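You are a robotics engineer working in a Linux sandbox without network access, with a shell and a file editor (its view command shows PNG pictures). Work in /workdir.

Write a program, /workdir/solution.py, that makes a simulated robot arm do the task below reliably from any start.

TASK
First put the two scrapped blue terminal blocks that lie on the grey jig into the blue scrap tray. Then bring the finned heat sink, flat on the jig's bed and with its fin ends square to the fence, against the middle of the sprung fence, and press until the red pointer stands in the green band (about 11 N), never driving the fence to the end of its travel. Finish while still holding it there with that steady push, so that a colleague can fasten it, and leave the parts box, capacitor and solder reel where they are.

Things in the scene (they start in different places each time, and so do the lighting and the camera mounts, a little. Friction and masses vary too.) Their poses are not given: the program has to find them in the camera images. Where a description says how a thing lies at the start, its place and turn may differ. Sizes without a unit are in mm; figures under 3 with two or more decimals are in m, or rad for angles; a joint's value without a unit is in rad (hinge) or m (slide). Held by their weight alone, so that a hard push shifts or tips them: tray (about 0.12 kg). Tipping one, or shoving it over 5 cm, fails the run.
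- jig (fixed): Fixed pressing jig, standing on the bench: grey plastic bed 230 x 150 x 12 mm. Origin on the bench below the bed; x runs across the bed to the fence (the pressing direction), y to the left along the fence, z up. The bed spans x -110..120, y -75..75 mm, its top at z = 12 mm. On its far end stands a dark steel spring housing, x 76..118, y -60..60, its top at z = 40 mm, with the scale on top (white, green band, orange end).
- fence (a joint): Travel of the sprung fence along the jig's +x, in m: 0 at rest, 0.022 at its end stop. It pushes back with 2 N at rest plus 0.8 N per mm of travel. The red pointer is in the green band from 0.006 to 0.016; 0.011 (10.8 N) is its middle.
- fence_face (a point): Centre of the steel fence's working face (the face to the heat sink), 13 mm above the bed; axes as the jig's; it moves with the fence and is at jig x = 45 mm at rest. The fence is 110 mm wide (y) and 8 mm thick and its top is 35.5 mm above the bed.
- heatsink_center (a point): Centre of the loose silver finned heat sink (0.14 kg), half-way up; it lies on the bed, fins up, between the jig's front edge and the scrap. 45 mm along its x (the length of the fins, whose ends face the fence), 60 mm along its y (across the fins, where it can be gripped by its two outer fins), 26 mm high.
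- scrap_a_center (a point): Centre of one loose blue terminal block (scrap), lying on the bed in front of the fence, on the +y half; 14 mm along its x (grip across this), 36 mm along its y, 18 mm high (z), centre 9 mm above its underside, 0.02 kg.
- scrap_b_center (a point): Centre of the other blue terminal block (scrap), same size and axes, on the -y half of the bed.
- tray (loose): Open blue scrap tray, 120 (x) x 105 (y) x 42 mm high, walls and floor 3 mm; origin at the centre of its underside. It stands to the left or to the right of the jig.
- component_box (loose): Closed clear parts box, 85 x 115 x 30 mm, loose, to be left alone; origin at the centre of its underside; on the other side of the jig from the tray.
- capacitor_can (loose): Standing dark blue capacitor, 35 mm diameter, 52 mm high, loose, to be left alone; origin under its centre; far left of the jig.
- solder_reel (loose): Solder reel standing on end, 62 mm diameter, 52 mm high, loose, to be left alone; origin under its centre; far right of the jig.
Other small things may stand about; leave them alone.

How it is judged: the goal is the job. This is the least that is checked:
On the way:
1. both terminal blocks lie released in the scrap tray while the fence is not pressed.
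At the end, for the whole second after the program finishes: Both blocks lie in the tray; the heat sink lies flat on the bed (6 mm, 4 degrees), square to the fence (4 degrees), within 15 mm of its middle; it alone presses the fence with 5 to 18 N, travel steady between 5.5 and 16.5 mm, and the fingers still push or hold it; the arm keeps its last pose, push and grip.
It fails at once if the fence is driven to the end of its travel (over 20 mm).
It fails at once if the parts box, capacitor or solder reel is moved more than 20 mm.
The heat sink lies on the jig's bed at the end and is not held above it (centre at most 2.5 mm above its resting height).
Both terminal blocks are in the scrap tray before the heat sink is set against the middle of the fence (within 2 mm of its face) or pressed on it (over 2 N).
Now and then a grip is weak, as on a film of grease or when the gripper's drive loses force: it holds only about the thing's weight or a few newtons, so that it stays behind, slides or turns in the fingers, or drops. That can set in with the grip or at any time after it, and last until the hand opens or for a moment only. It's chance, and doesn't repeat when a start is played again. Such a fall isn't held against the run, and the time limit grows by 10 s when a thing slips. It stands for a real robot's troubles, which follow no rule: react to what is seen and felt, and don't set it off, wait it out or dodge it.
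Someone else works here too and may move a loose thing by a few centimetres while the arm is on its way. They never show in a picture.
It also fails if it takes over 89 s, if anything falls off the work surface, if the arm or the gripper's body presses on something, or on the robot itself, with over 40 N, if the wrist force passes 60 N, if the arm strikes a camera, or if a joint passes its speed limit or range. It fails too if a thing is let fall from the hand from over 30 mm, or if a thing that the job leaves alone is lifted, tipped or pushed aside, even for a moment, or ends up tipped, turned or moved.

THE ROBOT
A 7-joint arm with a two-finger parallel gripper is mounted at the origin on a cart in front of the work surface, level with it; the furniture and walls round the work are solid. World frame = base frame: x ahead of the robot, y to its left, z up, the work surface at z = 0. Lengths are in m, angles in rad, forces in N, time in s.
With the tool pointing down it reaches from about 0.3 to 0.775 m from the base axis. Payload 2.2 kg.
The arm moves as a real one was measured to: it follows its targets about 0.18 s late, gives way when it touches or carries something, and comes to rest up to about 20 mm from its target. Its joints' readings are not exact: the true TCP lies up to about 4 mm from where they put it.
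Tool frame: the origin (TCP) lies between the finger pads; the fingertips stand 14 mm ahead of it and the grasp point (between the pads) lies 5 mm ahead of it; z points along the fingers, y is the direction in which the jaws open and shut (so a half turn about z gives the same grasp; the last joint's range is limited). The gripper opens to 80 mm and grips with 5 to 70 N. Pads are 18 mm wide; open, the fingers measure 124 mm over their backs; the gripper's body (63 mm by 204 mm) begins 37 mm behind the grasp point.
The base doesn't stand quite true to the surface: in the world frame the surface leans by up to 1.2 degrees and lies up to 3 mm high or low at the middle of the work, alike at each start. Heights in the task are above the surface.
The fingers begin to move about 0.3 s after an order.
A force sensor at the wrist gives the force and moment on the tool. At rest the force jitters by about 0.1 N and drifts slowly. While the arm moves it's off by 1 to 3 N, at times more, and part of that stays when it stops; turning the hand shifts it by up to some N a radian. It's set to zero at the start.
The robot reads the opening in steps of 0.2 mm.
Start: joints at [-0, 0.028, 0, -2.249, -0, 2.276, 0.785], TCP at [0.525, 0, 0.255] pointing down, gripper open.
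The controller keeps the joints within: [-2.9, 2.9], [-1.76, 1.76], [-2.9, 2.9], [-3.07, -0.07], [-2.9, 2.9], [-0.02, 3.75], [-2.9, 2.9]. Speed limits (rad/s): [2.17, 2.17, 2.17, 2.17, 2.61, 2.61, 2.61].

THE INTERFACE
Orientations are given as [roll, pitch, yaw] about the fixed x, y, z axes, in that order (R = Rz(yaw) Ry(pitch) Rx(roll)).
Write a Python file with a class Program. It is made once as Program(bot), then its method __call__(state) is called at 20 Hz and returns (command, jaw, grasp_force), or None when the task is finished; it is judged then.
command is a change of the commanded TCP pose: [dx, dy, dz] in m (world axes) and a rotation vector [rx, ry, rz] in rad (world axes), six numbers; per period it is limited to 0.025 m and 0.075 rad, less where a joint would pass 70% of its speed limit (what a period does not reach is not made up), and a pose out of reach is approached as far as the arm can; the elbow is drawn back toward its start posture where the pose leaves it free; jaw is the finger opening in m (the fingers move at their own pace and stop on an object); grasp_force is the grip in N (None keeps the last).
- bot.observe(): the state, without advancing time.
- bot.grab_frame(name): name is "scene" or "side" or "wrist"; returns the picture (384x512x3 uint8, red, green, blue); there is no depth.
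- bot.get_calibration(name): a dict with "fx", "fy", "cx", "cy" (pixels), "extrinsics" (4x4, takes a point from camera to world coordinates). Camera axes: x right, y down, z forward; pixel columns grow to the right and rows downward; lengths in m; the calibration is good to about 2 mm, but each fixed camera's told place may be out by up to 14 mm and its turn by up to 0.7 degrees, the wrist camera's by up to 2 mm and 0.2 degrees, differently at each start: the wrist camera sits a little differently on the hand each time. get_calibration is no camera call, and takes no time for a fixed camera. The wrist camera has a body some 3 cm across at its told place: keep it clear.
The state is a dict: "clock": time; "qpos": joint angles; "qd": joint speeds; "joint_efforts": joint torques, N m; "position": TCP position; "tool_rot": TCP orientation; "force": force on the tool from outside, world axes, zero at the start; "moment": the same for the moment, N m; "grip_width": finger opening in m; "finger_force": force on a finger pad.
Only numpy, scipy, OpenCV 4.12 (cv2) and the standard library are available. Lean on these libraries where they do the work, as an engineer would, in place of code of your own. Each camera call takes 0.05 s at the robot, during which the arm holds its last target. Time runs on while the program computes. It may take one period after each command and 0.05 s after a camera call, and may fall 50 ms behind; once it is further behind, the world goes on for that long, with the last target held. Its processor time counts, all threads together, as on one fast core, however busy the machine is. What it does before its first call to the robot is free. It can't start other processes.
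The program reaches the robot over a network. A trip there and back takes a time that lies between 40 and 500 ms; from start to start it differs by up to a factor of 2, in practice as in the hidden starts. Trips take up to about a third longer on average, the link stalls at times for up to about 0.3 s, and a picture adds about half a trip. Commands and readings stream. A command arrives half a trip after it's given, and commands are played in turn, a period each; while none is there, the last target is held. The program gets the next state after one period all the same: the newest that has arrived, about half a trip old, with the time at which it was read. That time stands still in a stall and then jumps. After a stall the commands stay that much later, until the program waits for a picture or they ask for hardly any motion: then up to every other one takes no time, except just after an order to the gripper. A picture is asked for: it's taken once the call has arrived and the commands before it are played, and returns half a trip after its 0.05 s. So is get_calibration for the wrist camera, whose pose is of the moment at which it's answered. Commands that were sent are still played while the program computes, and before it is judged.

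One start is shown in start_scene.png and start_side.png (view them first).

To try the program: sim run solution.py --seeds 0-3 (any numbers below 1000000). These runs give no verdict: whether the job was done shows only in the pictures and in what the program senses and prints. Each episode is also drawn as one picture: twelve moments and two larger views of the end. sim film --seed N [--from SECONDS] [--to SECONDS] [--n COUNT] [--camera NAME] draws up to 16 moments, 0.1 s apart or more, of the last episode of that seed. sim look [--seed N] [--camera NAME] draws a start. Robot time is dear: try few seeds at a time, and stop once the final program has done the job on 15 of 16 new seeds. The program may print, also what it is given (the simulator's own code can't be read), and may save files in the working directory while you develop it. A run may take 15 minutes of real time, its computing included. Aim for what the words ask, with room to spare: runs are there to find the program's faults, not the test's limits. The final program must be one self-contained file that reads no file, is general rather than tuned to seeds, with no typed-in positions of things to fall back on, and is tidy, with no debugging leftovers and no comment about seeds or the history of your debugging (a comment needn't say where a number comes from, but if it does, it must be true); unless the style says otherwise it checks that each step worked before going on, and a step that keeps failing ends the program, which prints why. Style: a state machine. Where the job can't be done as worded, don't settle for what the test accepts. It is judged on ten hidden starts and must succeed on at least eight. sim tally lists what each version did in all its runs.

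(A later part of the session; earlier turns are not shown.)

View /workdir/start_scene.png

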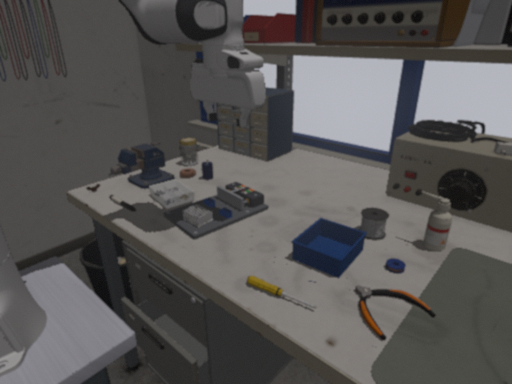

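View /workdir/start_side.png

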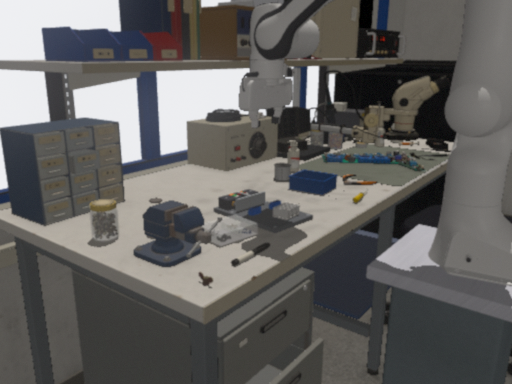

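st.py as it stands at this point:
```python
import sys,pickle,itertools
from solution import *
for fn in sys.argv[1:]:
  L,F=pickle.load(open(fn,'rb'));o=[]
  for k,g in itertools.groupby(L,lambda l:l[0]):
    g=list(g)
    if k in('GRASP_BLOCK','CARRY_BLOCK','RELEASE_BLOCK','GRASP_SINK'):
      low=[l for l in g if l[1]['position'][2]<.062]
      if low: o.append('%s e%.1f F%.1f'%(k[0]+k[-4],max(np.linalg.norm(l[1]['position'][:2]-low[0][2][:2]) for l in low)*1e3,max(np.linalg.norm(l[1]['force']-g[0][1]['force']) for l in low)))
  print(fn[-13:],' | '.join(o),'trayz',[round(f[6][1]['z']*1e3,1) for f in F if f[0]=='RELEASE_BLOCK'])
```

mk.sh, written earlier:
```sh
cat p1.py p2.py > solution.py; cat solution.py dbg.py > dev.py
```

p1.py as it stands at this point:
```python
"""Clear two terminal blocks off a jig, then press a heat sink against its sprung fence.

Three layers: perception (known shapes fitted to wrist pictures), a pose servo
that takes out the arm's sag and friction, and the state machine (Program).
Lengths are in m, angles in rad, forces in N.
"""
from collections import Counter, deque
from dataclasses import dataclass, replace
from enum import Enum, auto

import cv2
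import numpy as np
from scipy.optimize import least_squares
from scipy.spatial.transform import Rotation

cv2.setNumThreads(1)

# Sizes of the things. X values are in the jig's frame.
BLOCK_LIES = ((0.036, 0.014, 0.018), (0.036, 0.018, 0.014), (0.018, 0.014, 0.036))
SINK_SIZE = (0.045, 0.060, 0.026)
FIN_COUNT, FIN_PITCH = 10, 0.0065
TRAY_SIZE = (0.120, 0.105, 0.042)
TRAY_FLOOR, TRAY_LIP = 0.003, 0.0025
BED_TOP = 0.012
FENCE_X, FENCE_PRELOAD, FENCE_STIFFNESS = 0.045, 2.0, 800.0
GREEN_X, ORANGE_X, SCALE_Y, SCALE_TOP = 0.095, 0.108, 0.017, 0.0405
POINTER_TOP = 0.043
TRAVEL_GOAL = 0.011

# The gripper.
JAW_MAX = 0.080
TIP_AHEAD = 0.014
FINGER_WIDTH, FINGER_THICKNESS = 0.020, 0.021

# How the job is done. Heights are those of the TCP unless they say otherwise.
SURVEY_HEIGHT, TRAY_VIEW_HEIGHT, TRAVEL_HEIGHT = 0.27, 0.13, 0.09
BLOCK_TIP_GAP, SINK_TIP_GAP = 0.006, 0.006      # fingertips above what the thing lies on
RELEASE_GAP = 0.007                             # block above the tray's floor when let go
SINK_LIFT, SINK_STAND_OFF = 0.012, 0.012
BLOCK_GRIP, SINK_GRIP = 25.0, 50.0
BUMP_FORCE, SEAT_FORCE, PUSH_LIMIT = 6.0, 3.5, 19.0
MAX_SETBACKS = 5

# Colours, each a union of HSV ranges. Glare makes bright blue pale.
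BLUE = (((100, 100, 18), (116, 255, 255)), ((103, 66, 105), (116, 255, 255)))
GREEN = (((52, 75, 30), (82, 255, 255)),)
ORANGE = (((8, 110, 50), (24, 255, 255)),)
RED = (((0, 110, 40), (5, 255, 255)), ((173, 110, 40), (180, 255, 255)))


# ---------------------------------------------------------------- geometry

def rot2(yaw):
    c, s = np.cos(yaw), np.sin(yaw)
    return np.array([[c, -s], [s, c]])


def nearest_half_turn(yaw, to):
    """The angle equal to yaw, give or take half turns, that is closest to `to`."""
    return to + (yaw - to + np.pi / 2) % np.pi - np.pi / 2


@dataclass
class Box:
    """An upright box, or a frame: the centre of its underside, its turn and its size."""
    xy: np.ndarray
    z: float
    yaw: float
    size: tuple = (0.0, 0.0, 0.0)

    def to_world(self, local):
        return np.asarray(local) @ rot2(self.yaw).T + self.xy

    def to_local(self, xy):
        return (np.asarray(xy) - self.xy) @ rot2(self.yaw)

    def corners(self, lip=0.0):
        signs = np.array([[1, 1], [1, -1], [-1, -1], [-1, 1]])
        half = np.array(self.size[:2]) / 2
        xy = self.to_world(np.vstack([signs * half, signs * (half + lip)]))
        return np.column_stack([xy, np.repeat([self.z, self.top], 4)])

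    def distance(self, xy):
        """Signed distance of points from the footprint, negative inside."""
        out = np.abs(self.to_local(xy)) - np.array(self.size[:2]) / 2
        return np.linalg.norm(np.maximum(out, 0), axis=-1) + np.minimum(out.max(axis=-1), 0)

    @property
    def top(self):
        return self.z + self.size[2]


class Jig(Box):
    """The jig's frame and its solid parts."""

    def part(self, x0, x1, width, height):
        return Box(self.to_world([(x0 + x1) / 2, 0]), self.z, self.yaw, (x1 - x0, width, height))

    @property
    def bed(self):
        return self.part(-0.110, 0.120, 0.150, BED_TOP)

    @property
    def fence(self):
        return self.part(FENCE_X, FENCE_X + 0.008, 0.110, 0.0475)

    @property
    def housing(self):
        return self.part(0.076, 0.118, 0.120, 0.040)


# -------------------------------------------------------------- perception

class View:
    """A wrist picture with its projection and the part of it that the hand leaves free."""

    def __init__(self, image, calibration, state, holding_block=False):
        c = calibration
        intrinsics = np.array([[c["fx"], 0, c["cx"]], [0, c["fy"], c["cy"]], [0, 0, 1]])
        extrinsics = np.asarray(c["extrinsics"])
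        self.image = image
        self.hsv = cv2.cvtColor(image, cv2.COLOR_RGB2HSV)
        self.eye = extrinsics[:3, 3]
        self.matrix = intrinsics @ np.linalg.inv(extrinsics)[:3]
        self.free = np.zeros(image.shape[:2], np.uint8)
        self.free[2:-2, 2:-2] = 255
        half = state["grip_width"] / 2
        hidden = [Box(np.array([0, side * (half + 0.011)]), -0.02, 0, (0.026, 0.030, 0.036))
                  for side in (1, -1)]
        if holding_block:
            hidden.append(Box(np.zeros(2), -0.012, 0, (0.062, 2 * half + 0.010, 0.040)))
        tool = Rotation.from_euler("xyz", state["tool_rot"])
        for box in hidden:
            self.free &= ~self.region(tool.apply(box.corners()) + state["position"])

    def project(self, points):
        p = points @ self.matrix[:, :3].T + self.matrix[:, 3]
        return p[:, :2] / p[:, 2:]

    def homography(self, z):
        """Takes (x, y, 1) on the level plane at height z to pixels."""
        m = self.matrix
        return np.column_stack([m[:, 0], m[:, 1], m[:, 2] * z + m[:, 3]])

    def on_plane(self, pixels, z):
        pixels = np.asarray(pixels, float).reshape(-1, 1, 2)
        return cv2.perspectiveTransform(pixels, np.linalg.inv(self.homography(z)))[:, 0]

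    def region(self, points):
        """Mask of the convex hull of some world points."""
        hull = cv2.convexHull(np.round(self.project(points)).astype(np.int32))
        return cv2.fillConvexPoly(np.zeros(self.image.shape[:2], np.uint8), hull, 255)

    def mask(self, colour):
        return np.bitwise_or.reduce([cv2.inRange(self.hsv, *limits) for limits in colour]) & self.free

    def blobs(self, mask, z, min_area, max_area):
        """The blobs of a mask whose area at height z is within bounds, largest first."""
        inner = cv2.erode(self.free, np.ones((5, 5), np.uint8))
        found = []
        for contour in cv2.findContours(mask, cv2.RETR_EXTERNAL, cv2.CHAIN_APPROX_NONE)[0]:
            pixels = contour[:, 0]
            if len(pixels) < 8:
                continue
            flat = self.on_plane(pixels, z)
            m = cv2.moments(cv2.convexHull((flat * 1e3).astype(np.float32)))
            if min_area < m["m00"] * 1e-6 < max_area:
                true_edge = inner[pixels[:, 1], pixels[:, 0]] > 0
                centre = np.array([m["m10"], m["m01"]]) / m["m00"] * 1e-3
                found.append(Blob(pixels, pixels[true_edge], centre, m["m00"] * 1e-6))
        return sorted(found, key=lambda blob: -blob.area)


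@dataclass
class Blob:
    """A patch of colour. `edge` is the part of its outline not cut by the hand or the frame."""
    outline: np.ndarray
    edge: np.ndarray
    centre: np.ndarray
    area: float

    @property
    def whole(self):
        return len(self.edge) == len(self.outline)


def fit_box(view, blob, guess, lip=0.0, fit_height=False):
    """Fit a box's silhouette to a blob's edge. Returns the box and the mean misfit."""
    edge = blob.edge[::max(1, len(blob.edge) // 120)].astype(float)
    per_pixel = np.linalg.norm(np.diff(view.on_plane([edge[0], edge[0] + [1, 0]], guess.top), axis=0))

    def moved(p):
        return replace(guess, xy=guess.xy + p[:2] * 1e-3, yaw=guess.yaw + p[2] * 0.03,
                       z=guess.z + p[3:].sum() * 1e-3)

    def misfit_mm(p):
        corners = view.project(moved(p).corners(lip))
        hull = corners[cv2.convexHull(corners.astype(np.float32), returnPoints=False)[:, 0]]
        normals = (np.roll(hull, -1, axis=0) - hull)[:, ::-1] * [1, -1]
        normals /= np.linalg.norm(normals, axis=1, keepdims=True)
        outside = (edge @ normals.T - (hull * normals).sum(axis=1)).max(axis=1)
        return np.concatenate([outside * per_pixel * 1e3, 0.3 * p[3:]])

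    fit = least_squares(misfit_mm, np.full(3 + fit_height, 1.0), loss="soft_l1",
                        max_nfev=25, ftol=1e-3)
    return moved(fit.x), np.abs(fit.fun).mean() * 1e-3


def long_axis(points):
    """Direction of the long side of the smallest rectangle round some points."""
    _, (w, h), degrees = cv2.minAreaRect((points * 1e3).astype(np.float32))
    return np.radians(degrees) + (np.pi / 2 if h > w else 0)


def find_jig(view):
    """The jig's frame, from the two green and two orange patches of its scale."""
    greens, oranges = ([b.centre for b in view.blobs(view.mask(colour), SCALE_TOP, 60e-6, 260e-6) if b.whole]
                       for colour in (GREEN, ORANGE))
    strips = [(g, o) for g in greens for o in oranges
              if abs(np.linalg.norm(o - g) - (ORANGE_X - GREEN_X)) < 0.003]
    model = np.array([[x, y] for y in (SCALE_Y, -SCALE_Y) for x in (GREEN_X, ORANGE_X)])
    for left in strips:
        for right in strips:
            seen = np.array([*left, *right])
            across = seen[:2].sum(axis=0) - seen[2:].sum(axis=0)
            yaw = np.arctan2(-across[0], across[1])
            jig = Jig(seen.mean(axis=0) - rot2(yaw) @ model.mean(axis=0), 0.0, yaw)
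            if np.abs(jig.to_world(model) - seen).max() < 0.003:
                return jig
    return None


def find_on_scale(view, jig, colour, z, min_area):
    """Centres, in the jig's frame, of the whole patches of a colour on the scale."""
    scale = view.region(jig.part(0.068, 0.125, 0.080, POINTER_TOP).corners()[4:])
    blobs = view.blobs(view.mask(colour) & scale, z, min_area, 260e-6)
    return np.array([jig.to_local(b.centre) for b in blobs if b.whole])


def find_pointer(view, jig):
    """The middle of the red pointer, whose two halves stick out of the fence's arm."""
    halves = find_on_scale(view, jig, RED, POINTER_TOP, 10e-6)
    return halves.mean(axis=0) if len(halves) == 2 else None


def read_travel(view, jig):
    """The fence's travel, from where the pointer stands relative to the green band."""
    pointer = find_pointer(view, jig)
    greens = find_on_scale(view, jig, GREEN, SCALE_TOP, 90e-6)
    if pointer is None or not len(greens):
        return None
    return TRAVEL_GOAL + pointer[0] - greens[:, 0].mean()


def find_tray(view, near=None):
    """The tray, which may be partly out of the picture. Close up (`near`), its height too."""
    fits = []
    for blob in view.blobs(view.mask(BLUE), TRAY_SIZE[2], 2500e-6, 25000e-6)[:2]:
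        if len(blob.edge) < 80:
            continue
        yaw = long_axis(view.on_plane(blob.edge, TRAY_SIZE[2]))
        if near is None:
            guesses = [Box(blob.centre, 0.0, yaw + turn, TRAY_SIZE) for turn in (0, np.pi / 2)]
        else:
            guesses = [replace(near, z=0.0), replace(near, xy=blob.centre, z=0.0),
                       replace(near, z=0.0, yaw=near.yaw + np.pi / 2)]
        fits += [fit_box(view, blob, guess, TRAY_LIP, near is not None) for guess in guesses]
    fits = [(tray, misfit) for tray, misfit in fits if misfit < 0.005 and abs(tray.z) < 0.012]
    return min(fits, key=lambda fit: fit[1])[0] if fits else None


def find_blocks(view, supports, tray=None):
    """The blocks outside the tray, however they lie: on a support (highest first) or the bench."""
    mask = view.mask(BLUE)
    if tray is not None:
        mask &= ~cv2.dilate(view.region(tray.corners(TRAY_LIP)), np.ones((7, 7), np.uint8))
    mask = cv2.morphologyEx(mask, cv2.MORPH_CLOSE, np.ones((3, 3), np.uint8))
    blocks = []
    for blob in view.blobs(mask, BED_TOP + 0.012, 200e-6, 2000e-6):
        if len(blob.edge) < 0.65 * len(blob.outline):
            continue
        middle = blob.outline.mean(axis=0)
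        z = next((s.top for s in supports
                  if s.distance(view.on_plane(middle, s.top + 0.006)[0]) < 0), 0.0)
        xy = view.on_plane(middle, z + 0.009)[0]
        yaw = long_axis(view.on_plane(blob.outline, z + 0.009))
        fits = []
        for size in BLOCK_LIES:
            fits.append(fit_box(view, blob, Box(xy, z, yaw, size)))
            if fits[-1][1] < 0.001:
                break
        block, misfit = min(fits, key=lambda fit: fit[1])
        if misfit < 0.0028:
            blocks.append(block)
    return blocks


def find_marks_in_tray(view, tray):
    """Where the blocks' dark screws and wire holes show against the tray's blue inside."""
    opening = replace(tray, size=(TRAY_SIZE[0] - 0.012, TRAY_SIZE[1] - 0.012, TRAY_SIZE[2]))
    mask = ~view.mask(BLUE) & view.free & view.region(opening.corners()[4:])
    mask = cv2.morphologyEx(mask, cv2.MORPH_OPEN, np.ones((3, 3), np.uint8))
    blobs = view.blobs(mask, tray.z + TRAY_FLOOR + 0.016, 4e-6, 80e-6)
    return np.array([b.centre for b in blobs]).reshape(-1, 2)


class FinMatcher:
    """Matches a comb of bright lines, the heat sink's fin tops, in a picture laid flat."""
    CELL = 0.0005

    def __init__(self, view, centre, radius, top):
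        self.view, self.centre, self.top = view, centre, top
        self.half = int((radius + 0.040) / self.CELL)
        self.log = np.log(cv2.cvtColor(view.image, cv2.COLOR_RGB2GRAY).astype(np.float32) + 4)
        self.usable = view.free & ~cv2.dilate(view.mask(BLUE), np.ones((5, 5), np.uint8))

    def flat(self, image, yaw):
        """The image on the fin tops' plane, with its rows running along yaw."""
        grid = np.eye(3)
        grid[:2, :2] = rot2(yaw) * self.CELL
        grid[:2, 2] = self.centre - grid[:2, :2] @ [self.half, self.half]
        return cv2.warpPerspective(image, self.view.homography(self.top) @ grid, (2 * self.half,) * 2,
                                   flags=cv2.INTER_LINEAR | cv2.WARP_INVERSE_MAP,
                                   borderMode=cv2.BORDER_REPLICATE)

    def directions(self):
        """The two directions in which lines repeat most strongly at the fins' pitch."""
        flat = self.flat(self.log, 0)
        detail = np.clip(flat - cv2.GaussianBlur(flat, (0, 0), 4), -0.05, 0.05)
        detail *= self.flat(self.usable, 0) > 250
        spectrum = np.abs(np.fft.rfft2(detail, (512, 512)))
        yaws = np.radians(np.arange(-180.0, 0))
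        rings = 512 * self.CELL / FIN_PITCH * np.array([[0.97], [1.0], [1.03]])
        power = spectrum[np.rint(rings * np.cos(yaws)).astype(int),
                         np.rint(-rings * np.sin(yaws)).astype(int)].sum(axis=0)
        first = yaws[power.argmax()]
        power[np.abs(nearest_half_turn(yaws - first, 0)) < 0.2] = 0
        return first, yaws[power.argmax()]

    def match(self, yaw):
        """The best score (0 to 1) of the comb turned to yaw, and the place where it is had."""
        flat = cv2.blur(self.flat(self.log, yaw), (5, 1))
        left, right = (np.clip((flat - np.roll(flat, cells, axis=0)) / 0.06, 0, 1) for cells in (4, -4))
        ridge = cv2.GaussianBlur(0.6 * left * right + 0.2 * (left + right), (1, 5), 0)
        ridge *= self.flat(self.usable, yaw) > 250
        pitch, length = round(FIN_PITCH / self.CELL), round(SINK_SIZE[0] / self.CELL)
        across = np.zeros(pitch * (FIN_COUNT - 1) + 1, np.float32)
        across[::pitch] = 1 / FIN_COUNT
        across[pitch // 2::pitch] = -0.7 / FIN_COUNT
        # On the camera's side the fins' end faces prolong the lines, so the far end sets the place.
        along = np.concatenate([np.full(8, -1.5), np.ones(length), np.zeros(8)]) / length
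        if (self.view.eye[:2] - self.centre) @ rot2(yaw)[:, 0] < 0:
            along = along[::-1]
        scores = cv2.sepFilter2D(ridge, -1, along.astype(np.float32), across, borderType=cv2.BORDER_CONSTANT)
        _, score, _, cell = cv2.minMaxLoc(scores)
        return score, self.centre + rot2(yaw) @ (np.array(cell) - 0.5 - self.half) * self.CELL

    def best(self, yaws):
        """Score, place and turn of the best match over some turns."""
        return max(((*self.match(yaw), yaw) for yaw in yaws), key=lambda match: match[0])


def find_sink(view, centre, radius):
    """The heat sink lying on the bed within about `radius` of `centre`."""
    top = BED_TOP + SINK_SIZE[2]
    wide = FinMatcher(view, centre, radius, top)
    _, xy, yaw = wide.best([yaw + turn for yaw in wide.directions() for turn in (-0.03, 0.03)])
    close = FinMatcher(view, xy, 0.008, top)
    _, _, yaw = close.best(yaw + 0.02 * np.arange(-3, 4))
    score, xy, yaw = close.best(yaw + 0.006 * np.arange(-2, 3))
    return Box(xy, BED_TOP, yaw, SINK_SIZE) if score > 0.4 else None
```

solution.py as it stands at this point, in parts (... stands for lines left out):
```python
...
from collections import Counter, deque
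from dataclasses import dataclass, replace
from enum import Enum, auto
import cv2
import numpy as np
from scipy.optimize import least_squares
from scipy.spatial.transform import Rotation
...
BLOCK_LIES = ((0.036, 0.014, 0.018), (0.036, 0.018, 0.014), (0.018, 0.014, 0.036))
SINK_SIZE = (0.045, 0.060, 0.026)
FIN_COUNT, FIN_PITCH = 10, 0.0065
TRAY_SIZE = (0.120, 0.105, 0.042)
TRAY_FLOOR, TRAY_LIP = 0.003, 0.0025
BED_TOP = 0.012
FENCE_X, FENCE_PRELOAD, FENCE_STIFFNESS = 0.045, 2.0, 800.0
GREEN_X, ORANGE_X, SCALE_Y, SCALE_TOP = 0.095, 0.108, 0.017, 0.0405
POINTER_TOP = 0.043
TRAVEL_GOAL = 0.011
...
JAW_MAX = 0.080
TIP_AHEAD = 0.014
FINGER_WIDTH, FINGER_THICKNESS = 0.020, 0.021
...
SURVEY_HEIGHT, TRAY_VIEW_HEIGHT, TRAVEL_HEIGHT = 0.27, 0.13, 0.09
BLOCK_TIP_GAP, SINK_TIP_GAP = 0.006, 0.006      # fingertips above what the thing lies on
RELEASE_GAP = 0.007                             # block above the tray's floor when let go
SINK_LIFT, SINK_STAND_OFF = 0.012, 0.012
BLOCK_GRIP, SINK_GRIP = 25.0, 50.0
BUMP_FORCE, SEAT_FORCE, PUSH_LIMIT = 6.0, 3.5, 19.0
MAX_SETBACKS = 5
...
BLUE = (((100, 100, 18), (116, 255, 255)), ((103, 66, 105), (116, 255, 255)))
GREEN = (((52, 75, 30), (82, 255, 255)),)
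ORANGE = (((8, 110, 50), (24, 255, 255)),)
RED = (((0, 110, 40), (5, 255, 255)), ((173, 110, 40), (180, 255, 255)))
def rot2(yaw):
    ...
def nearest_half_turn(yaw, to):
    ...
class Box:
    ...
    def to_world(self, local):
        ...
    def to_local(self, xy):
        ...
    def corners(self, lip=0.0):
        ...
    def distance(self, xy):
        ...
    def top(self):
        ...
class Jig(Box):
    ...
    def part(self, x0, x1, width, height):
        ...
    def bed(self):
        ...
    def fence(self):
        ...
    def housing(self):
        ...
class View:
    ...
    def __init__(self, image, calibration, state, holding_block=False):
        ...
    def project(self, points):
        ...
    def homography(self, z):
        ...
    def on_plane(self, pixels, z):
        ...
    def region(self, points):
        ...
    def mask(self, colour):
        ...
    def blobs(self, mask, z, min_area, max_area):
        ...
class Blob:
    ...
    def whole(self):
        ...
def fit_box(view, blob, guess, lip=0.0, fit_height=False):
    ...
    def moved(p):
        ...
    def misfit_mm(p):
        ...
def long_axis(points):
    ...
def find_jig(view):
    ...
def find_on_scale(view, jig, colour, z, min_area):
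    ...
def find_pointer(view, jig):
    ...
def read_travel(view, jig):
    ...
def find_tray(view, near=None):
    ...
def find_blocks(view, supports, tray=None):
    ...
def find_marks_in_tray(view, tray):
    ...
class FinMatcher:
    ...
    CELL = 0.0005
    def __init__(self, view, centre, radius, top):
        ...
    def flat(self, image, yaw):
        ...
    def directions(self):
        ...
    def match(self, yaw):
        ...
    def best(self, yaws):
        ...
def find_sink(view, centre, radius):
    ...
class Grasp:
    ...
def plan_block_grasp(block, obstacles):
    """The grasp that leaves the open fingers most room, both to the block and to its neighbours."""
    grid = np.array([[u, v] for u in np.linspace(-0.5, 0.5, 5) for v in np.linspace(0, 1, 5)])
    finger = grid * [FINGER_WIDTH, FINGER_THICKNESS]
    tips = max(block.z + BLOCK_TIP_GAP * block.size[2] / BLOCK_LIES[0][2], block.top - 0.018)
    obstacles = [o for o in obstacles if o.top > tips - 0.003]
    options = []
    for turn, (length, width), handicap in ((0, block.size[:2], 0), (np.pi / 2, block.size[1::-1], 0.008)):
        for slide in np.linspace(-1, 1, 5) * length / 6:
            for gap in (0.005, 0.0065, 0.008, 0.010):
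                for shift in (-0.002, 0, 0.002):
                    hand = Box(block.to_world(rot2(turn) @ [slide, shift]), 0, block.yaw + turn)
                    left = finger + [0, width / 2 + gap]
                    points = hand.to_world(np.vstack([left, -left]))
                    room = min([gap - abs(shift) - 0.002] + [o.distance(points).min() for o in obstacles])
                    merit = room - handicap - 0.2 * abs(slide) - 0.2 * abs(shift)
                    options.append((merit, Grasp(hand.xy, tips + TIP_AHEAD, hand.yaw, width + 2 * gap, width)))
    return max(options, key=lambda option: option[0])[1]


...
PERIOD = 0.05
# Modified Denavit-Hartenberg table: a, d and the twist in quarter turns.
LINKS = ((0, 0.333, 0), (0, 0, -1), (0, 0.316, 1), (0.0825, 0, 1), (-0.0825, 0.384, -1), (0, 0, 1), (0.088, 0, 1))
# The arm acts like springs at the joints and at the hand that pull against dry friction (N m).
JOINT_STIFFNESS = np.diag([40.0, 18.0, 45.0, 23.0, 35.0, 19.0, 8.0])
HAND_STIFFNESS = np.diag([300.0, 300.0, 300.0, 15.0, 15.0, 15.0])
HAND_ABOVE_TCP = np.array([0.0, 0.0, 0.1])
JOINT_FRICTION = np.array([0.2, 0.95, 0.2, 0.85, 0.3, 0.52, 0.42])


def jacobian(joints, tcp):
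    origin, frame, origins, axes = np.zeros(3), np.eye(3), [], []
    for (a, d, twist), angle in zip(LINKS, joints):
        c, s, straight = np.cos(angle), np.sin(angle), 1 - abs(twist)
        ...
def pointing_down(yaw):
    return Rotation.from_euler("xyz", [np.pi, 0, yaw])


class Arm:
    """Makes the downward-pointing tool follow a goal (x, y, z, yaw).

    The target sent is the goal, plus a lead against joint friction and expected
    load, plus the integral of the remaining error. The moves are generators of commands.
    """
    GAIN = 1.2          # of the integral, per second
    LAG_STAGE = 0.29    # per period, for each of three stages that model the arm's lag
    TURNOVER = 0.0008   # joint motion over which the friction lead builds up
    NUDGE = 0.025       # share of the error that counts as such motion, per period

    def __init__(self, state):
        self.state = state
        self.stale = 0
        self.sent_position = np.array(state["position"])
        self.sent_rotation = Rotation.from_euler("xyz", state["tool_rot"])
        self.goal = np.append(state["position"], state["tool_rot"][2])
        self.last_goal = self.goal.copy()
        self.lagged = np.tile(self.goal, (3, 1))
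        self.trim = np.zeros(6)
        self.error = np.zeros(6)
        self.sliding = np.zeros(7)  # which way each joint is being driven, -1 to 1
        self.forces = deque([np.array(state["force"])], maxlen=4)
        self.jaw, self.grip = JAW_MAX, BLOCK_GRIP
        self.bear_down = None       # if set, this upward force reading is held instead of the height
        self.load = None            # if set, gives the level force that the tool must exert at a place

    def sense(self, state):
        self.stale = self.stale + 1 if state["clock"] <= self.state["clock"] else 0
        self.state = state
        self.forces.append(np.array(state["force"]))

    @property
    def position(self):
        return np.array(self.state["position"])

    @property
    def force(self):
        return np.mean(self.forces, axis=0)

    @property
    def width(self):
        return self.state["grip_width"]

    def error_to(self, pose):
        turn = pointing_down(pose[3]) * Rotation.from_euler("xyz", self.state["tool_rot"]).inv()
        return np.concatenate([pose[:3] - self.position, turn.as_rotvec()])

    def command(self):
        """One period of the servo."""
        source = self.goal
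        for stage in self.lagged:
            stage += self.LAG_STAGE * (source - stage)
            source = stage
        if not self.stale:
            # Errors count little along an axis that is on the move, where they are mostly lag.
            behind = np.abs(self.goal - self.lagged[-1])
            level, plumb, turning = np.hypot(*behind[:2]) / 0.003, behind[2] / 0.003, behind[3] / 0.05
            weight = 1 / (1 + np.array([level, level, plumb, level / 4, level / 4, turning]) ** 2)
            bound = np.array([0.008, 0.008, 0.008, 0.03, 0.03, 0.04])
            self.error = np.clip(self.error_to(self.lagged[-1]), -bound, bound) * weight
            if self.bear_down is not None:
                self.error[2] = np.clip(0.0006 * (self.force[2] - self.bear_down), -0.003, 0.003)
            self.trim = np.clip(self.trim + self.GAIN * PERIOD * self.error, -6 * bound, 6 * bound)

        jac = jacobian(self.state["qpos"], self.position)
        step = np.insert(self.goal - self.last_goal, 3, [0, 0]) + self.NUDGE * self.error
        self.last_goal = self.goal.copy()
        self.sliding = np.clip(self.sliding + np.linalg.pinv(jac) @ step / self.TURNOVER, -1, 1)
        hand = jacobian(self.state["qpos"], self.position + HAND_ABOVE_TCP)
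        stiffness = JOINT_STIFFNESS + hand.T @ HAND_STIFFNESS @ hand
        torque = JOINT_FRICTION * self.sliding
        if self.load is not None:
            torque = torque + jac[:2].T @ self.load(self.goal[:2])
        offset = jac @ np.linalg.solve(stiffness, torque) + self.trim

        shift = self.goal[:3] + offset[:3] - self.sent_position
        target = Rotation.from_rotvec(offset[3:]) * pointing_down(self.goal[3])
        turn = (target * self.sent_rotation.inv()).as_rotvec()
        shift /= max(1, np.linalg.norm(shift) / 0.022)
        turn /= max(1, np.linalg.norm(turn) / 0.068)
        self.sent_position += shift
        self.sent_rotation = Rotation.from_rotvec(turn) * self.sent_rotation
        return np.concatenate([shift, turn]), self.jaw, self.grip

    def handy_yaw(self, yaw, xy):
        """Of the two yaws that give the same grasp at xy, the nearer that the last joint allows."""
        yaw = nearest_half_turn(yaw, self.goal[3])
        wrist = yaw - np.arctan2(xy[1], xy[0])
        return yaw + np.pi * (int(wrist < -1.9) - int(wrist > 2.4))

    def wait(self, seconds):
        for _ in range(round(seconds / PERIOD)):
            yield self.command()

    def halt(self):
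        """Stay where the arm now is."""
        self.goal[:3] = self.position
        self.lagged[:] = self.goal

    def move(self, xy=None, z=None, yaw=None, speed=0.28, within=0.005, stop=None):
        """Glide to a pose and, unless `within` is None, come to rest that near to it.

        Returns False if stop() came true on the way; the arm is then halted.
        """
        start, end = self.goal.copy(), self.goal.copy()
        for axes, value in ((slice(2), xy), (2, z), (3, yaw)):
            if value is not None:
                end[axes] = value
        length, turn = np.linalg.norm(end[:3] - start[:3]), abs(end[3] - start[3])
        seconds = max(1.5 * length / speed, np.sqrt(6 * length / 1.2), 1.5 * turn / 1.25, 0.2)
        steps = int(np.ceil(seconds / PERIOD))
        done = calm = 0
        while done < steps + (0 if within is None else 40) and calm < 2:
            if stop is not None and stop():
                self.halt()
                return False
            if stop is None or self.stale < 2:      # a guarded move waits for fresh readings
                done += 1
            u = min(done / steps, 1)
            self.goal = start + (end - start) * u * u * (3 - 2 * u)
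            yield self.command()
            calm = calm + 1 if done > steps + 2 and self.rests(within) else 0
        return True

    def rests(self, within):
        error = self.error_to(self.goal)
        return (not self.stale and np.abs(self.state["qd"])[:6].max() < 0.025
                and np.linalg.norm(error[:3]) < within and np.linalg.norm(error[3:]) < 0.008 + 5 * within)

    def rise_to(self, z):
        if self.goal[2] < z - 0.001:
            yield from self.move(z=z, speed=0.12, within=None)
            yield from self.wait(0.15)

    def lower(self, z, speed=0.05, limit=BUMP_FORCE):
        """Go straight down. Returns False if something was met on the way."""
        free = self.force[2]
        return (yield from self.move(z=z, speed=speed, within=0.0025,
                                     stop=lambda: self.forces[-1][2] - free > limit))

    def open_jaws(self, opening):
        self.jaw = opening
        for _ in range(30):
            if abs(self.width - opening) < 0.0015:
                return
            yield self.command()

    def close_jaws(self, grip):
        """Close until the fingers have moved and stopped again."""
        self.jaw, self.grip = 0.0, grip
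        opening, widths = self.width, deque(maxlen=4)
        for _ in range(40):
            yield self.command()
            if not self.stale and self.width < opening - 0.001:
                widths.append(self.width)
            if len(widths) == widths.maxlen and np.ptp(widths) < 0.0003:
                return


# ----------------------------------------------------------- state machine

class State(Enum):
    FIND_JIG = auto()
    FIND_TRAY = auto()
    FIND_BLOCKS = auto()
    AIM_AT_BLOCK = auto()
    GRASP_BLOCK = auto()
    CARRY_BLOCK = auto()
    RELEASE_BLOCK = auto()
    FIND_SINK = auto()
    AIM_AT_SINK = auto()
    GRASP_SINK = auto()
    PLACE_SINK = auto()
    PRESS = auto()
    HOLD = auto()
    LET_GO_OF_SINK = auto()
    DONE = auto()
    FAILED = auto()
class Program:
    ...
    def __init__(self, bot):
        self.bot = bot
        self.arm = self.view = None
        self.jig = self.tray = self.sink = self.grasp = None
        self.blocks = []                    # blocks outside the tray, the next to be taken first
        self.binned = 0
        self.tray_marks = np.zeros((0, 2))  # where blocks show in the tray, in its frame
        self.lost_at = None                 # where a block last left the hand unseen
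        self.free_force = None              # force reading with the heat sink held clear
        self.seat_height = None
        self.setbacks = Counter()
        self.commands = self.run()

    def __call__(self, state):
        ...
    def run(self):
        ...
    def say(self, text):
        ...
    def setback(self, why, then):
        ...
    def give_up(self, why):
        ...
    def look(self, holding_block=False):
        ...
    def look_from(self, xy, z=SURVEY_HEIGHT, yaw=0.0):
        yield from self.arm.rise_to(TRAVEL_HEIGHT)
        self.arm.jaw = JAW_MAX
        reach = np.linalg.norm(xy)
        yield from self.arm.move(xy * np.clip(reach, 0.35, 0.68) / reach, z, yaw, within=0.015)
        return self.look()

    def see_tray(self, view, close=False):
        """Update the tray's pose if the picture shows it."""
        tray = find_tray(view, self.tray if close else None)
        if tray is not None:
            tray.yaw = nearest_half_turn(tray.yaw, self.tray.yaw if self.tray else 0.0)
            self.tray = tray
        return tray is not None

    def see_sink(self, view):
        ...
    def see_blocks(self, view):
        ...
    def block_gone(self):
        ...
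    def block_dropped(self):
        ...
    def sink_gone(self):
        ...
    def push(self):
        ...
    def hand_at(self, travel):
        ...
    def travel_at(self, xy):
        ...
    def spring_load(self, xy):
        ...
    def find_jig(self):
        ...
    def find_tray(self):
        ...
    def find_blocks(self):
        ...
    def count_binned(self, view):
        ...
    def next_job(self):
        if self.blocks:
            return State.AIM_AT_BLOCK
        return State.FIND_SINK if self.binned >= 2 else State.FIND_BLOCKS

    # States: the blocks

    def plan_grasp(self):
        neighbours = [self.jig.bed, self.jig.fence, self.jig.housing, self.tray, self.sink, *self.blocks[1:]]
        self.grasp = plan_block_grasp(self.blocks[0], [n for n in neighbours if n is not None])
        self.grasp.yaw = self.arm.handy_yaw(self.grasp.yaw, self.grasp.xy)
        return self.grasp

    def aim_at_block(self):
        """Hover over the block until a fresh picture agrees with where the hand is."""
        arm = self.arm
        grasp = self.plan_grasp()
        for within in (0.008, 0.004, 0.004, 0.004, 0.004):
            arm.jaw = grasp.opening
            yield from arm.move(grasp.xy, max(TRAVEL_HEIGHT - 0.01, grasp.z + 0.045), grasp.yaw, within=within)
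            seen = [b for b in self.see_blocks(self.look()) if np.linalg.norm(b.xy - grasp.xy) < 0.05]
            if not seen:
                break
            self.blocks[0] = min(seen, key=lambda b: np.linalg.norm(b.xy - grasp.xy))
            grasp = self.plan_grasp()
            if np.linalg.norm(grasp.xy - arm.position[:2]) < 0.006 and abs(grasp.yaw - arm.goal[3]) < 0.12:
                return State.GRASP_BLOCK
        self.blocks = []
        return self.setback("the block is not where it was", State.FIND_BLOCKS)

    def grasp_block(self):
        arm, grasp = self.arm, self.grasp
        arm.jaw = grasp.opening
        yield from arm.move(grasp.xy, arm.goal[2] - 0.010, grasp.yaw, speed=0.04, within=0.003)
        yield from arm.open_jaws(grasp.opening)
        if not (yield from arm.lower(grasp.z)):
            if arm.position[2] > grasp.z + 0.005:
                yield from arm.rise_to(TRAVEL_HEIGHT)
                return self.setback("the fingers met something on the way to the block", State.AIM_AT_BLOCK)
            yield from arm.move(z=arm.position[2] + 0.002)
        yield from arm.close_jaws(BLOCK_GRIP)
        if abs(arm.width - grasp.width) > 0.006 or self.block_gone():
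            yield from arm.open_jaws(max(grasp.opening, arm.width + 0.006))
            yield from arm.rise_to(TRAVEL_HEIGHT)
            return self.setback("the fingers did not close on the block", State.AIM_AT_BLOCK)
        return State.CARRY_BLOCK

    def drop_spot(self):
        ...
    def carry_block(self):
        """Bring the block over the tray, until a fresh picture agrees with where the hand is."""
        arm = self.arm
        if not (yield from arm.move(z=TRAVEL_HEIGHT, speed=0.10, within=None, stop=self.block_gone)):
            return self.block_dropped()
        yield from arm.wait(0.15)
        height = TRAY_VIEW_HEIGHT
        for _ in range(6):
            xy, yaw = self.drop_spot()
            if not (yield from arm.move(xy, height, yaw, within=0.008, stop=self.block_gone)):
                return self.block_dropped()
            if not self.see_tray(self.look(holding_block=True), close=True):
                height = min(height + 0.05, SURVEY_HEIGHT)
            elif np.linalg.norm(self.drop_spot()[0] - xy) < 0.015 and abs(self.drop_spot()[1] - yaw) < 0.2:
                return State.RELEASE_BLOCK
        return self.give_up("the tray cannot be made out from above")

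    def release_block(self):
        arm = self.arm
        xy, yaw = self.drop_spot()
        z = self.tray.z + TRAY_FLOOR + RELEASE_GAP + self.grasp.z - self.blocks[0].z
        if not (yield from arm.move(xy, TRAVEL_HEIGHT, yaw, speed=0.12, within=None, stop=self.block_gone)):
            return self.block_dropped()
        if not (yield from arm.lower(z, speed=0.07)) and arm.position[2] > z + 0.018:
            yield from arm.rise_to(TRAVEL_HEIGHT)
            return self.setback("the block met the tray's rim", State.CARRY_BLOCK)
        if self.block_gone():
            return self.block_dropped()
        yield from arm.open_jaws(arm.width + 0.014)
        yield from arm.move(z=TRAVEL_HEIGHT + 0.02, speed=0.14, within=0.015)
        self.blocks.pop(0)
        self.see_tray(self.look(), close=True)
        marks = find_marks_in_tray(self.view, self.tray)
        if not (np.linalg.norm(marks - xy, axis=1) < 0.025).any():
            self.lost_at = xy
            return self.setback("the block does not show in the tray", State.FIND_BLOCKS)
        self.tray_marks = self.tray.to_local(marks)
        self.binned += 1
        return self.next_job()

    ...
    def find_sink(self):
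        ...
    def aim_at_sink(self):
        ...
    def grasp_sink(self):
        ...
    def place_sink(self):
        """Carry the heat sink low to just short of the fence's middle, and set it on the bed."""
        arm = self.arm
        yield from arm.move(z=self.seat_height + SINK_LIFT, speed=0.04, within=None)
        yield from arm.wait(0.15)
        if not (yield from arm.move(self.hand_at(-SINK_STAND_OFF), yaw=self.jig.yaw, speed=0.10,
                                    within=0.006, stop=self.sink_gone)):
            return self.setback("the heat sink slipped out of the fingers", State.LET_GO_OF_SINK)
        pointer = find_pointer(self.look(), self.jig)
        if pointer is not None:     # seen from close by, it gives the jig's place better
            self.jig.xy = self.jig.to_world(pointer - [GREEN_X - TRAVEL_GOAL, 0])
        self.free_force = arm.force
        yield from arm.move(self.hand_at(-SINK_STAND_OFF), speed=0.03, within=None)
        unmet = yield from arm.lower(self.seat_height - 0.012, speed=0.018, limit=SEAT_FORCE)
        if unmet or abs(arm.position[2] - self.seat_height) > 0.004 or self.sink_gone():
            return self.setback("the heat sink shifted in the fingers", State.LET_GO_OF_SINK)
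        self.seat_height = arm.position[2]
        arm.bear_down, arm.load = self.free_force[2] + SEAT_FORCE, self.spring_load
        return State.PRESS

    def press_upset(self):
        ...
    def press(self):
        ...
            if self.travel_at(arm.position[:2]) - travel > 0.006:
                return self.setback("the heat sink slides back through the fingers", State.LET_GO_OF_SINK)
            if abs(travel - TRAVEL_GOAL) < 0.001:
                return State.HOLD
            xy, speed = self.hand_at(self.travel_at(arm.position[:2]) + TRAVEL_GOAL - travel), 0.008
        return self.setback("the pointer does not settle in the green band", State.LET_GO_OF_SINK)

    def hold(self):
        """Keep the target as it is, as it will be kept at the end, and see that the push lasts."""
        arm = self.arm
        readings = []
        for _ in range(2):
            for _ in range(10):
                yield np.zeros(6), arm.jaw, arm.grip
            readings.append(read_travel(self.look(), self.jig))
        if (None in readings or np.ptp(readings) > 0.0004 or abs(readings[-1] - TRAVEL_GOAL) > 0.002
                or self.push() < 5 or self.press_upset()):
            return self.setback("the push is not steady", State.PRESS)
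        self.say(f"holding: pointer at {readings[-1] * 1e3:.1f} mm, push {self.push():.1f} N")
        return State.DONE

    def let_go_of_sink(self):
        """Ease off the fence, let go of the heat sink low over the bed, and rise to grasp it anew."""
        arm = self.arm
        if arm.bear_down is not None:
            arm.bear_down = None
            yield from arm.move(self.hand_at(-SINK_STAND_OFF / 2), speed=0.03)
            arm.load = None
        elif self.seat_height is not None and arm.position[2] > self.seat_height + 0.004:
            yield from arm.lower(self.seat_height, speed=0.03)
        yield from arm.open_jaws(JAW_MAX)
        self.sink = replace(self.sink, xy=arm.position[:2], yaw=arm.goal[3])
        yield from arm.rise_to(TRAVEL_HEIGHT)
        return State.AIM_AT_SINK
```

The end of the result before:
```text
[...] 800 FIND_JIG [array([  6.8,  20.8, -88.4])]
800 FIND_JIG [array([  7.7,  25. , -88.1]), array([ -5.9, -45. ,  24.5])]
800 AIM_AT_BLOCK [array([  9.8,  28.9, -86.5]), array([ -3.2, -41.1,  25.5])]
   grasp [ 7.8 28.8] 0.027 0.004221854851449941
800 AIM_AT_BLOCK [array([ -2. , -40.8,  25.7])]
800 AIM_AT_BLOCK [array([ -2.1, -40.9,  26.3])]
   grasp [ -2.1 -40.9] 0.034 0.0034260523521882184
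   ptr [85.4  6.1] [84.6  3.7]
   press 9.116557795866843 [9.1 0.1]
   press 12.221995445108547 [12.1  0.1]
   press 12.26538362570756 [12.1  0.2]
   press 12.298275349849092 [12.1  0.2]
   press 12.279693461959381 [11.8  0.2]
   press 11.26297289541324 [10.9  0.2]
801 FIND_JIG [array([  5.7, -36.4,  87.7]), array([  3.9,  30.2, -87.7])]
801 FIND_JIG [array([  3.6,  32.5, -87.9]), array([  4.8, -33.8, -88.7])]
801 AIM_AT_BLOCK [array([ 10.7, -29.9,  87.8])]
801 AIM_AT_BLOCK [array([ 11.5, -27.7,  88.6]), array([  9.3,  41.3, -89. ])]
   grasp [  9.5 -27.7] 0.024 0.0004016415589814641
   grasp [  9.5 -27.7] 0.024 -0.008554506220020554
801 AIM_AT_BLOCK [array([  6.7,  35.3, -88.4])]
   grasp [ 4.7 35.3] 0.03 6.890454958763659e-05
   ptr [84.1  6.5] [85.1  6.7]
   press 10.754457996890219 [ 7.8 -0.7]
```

```bash
cd /workdir; cat > ed.py <<'E'
class Ed:
    def __init__(s,f): s.f=f;s.s=open(f).read()
    def __call__(s,a,b):
        assert a in s.s,a
        s.s=s.s.replace(a,b);open(s.f,'w').write(s.s)
    def span(s,a,b,new):
        i=s.s.index(a);j=s.s.index(b,i);s(s.s[i:j],new)
E
python3 - <<'E'
from ed import Ed
r=Ed('p1.py')
r(", lip=0.0, fit_height=False)",", lip=0.0)")
r('''yaw=guess.yaw + p[2] * 0.03,
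                       z=guess.z + p[3:].sum() * 1e-3)''','yaw=guess.yaw + p[2] * 0.03)')
r("return np.concatenate([outside * per_pixel * 1e3, 0.3 * p[3:]])","return outside * per_pixel * 1e3")
r('''np.full(3 + fit_height, 1.0), loss="soft_l1",
                        max_nfev''','np.ones(3), loss="soft_l1", max_nfev')
r.span("def find_tray","def find_blocks",'''def find_tray(view):
    """The tray, which may be partly out of the picture."""
    fits = []
    for blob in view.blobs(view.mask(BLUE), TRAY_SIZE[2], 3000e-6, 25000e-6)[:2]:
        if len(blob.edge) < 80:
            continue
        yaw = long_axis(view.on_plane(blob.edge, TRAY_SIZE[2]))
        unseen = view.on_plane(blob.outline, TRAY_SIZE[2]).mean(axis=0) - view.on_plane(blob.edge, TRAY_SIZE[2]).mean(axis=0)
        fits += [fit_box(view, blob, Box(blob.centre + unseen, 0.0, yaw + turn, TRAY_SIZE), TRAY_LIP)
                 for turn in np.arange(4) * np.pi / 4]
    fits = [fit for fit in fits if fit[1] < 0.004]
    return min(fits, key=lambda fit: fit[1])[0] if fits else None


''')
r('''        yaw = long_axis(view.on_plane(blob.edge, TRAY_SIZE[2]))
        unseen = view.on_plane(blob.outline, TRAY_SIZE[2]).mean(axis=0) - view.on_plane(blob.edge, TRAY_SIZE[2]).mean(axis=0)
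        fits += [fit_box(view, blob, Box(blob.centre + unseen, 0.0, yaw + turn, TRAY_SIZE), TRAY_LIP)
''','''        outline, edge = (view.on_plane(pixels, TRAY_SIZE[2]) for pixels in (blob.outline, blob.edge))
        xy = blob.centre + outline.mean(axis=0) - edge.mean(axis=0)     # drawn toward the unseen part
        fits += [fit_box(view, blob, Box(xy, 0.0, long_axis(edge) + turn, TRAY_SIZE), TRAY_LIP)
''')
r("0.020, 0.021","0.020, 0.022")
r("SINK_TIP_GAP = 0.006, 0.006","SINK_TIP_GAP = 0.007, 0.006")
r("RELEASE_GAP = 0.007","RELEASE_GAP = 0.008")
r=Ed('p2.py')
r("[0.2, 0.95, 0.2, 0.85, 0.3, 0.52, 0.42]","[0.2, 0.85, 0.2, 0.76, 0.3, 0.47, 0.40]")
r("NUDGE = 0.025 ","NUDGE = 0.018 ")
r("tips = max(block.z + BLOCK_TIP_GAP * block.size[2] / BLOCK_LIES[0][2], block.top - 0.018)","tips = block.z + BLOCK_TIP_GAP * block.size[2] / BLOCK_LIES[0][2]")
r('''                    options.append((merit, Grasp(hand.xy, tips + TIP_AHEAD, hand.yaw, width + 2 * gap, width)))
''','''                    z = tips + TIP_AHEAD + (0.002 if room < 0.004 else 0)   # the fingers taper
                    options.append((merit, Grasp(hand.xy, z, hand.yaw, width + 2 * gap, width)))
''')
r("np.linalg.norm(error[:3]) < within and","np.linalg.norm(error[:3] * [1, 1, 0.6]) < within\n                and")
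r("def see_tray(self, view, close=False)","def see_tray(self, view)");r("find_tray(view, self.tray if close else None)","find_tray(view)");r(", close=True)",")")
r.span("    def plan_grasp","    def aim_at_block",'''    def plan_grasp(self, drift=0.0):
        neighbours = [self.jig.bed, self.jig.fence, self.jig.housing, self.tray, self.sink, *self.blocks[1:]]
        neighbours = [replace(n, xy=n.xy + drift) for n in neighbours if n is not None]
        self.grasp = plan_block_grasp(self.blocks[0], neighbours)
        self.grasp.yaw = self.arm.handy_yaw(self.grasp.yaw, self.grasp.xy)
        return self.grasp

''')
r('''        arm = self.arm
        grasp = self.plan_grasp()
''','''        arm, surveyed = self.arm, self.blocks[0].xy
        grasp = self.plan_grasp()
''')
r('''            grasp = self.plan_grasp()
            if np''','''            # A small offset from the survey is the arm's own error, and so holds for the neighbours too.
            drift = self.blocks[0].xy - surveyed
            grasp = self.plan_grasp(drift if np.linalg.norm(drift) < 0.012 else 0.0)
            if np''')
r("speed=0.04, within=0.003)","speed=0.04, within=0.0035)")
r("    PRESS = auto()","    RESEAT_SINK = auto()\n    PRESS = auto()")
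r('''        self.free_force = None              # force reading with the heat sink held clear
''','''        self.free_force = None              # force reading with the heat sink held clear
        self.free_trim = None               # the servo's trim at that moment
''')
r('''        self.forces.append(np.array(state["force"]))

''','''        self.forces.append(np.array(state["force"]))
        self.weakest_grip = min(self.weakest_grip, state["finger_force"])

''')
r('''BLOCK_GRIP
        self.bear''','''BLOCK_GRIP
        self.weakest_grip = 0.0     # least pad force since the jaws closed
        self.bear''')
r('''np.ptp(widths) < 0.0003:
                return
''','''np.ptp(widths) < 0.0003:
                break
        self.weakest_grip = self.state["finger_force"]
''')
r("self.free_force = arm.force\n","self.free_force, self.free_trim = arm.force, arm.trim\n")
r.span("        if unmet or abs","    def hold(self)",'''        shift = abs(arm.position[2] - self.seat_height)
        if unmet or shift > 0.004 or self.sink_gone():
            return self.setback("the heat sink shifted in the fingers", State.LET_GO_OF_SINK)
        self.seat_height = arm.position[2]
        if shift > 0.0015 or arm.weakest_grip < SINK_GRIP / 2:
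            return State.RESEAT_SINK
        return State.PRESS

    def reseat_sink(self):
        """After a doubtful grip, let the heat sink settle flat on the bed and take hold again."""
        arm = self.arm
        yield from arm.open_jaws(SINK_SIZE[1] + 0.008)
        yield from arm.close_jaws(SINK_GRIP)
        self.seat_height = arm.position[2]
        if self.sink_gone():
            return self.setback("the fingers did not close on the outer fins", State.LET_GO_OF_SINK)
        return State.PRESS

    def press_upset(self):
        """The grip is lost or weak, the push is too hard, or the hand sinks or runs ahead."""
        arm = self.arm
        return (self.sink_gone() or arm.state["finger_force"] < SINK_GRIP / 2 or self.push() > PUSH_LIMIT
                or abs(arm.position[2] - self.seat_height) > 0.003
                or self.travel_at(arm.position[:2]) - self.travel_at(arm.lagged[-1, :2]) > 0.006)

    def press(self):
        """Slide the heat sink into the fence, then step until the pointer is in the band's middle."""
        arm = self.arm
        aim = TRAVEL_GOAL - 0.003 if arm.load is None else self.travel_at(arm.goal[:2])
        arm.bear_down, arm.load = self.free_force[2] + SEAT_FORCE, self.spring_load
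        for tolerance in np.linspace(0.0008, 0.002, 7):
            if not (yield from arm.move(self.hand_at(aim), speed=0.014, within=0.003, stop=self.press_upset)):
                return self.setback("the heat sink slipped or jammed while pressing", State.LET_GO_OF_SINK)
            travel = read_travel(self.look(), self.jig)
            if travel is None:
                return self.setback("the pointer cannot be read", State.LET_GO_OF_SINK)
            if self.travel_at(arm.position[:2]) - travel > 0.006:
                return self.setback("the heat sink slides back through the fingers", State.LET_GO_OF_SINK)
            if abs(travel - TRAVEL_GOAL) < tolerance:
                return State.HOLD
            aim += 0.8 * np.clip(TRAVEL_GOAL - travel, -0.005, 0.005)
        return self.setback("the pointer does not settle in the green band", State.LET_GO_OF_SINK)

''')
r("abs(readings[-1] - TRAVEL_GOAL) > 0.002","abs(readings[-1] - TRAVEL_GOAL) > 0.0025")
r('''            arm.bear_down = None
''','''            arm.bear_down, arm.trim = None, self.free_trim
''')
Ed('p1.py')("6.0, 3.5, 19.0","6.0, 3.5, 17.5")
E
sh mk.sh; cat > short.sh <<'E'
grep -vE '^ +[0-9.]+ s  (FIND_JIG|FIND_TRAY|AIM_AT_BLOCK|GRASP_BLOCK|CARRY_BLOCK|RELEASE_BLOCK|AIM_AT_SINK|GRASP_SINK|PLACE_SINK|HOLD|DONE|FIND_BLOCKS|PRESS)$|drawn' $1
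E
sim run dev.py --seeds 5-10 > out.txt; sh short.sh out.txt; sed -i "s/,'trayz.*$/)/" st.py; python3 st.py $(grep -o 'data/run.*pkl' out.txt|uniq)
```

```text
seed 5: ran (51.34 s, 0.34 s of it while the program computed)
  peaks (forces smoothed over 0.04 s; joint_speed as a share of its limit): {'wrist_N': 11.33, 'joint_speed': 0.57}
  printed:
     32.9 s  FIND_SINK
     50.0 s  holding: pointer at 10.7 mm, push 11.2 N
    data/run_7661934089.pkl
seed 6: ran (53.16 s, 0.34 s of it while the program computed)
  peaks (forces smoothed over 0.04 s; joint_speed as a share of its limit): {'wrist_N': 12.35, 'joint_speed': 0.49}
  printed:
     35.8 s  FIND_SINK
     51.8 s  holding: pointer at 11.6 mm, push 12.6 N
    data/run_7661906259.pkl
seed 7: ran (47.78 s, 0.39 s of it while the program computed)
  peaks (forces smoothed over 0.04 s; joint_speed as a share of its limit): {'wrist_N': 12.15, 'joint_speed': 0.57}
  printed:
     29.1 s  FIND_SINK
     46.4 s  holding: pointer at 10.9 mm, push 11.8 N
    data/run_7661954785.pkl
seed 8: ran (51.59 s, 0.35 s of it while the program computed)
  peaks (forces smoothed over 0.04 s; joint_speed as a share of its limit): {'wrist_N': 12.27, 'joint_speed': 0.67}; upsets: ['tray was moved 16 mm at 10.5 s']
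  printed:
     33.2 s  FIND_SINK
     50.2 s  holding: pointer at 11.4 mm, push 12.2 N
    data/run_7662014177.pkl
seed 9: ran (53.82 s, 0.35 s of it while the program computed)
  peaks (forces smoothed over 0.04 s; joint_speed as a share of its limit): {'wrist_N': 11.07, 'joint_speed': 0.54}; upsets: ['tray was moved 22 mm at 3.0 s']
  printed:
     35.4 s  FIND_SINK
     52.5 s  holding: pointer at 10.4 mm, push 11.0 N
    data/run_7705048524.pkl
seed 10: ran (53.88 s, 0.37 s of it while the program computed)
  peaks (forces smoothed over 0.04 s; joint_speed as a share of its limit): {'wrist_N': 11.02, 'joint_speed': 0.57}
  printed:
     35.8 s  FIND_SINK
     52.5 s  holding: pointer at 10.4 mm, push 10.8 N
    data/run_7706672158.pkl
6 run
661934089.pkl GL e0.8 F1.1 | CL e2.2 F0.9 | RL e2.9 F1.0 | GL e2.4 F0.8 | CL e2.6 F2.4 | RL e3.4 F1.5 | GS e1.0 F1.5
661906259.pkl GL e1.8 F0.6 | CL e2.5 F1.7 | RL e2.4 F1.4 | GL e1.4 F1.5 | CL e3.3 F1.5 | RL e3.2 F1.5 | GS e1.4 F1.3
661954785.pkl GL e1.3 F0.9 | CL e2.7 F1.6 | RL e2.9 F1.2 | GL e1.1 F1.3 | CL e3.1 F1.3 | RL e3.1 F1.3 | GS e1.8 F1.4
662014177.pkl GL e1.3 F1.1 | CL e2.6 F2.2 | RL e2.7 F1.4 | GL e1.5 F1.2 | CL e2.4 F1.6 | RL e3.0 F1.0 | GS e1.5 F1.0
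705048524.pkl GL e1.4 F1.2 | CL e3.0 F2.1 | RL e2.8 F1.3 | GL e1.4 F0.8 | CL e2.5 F2.0 | RL e3.2 F1.1 | GS e1.1 F1.5
706672158.pkl GL e1.1 F0.9 | CL e2.0 F0.9 | RL e3.2 F1.6 | GL e1.2 F1.0 | CL e2.4 F2.6 | RL e2.5 F0.7 | GS e1.3 F1.1
```

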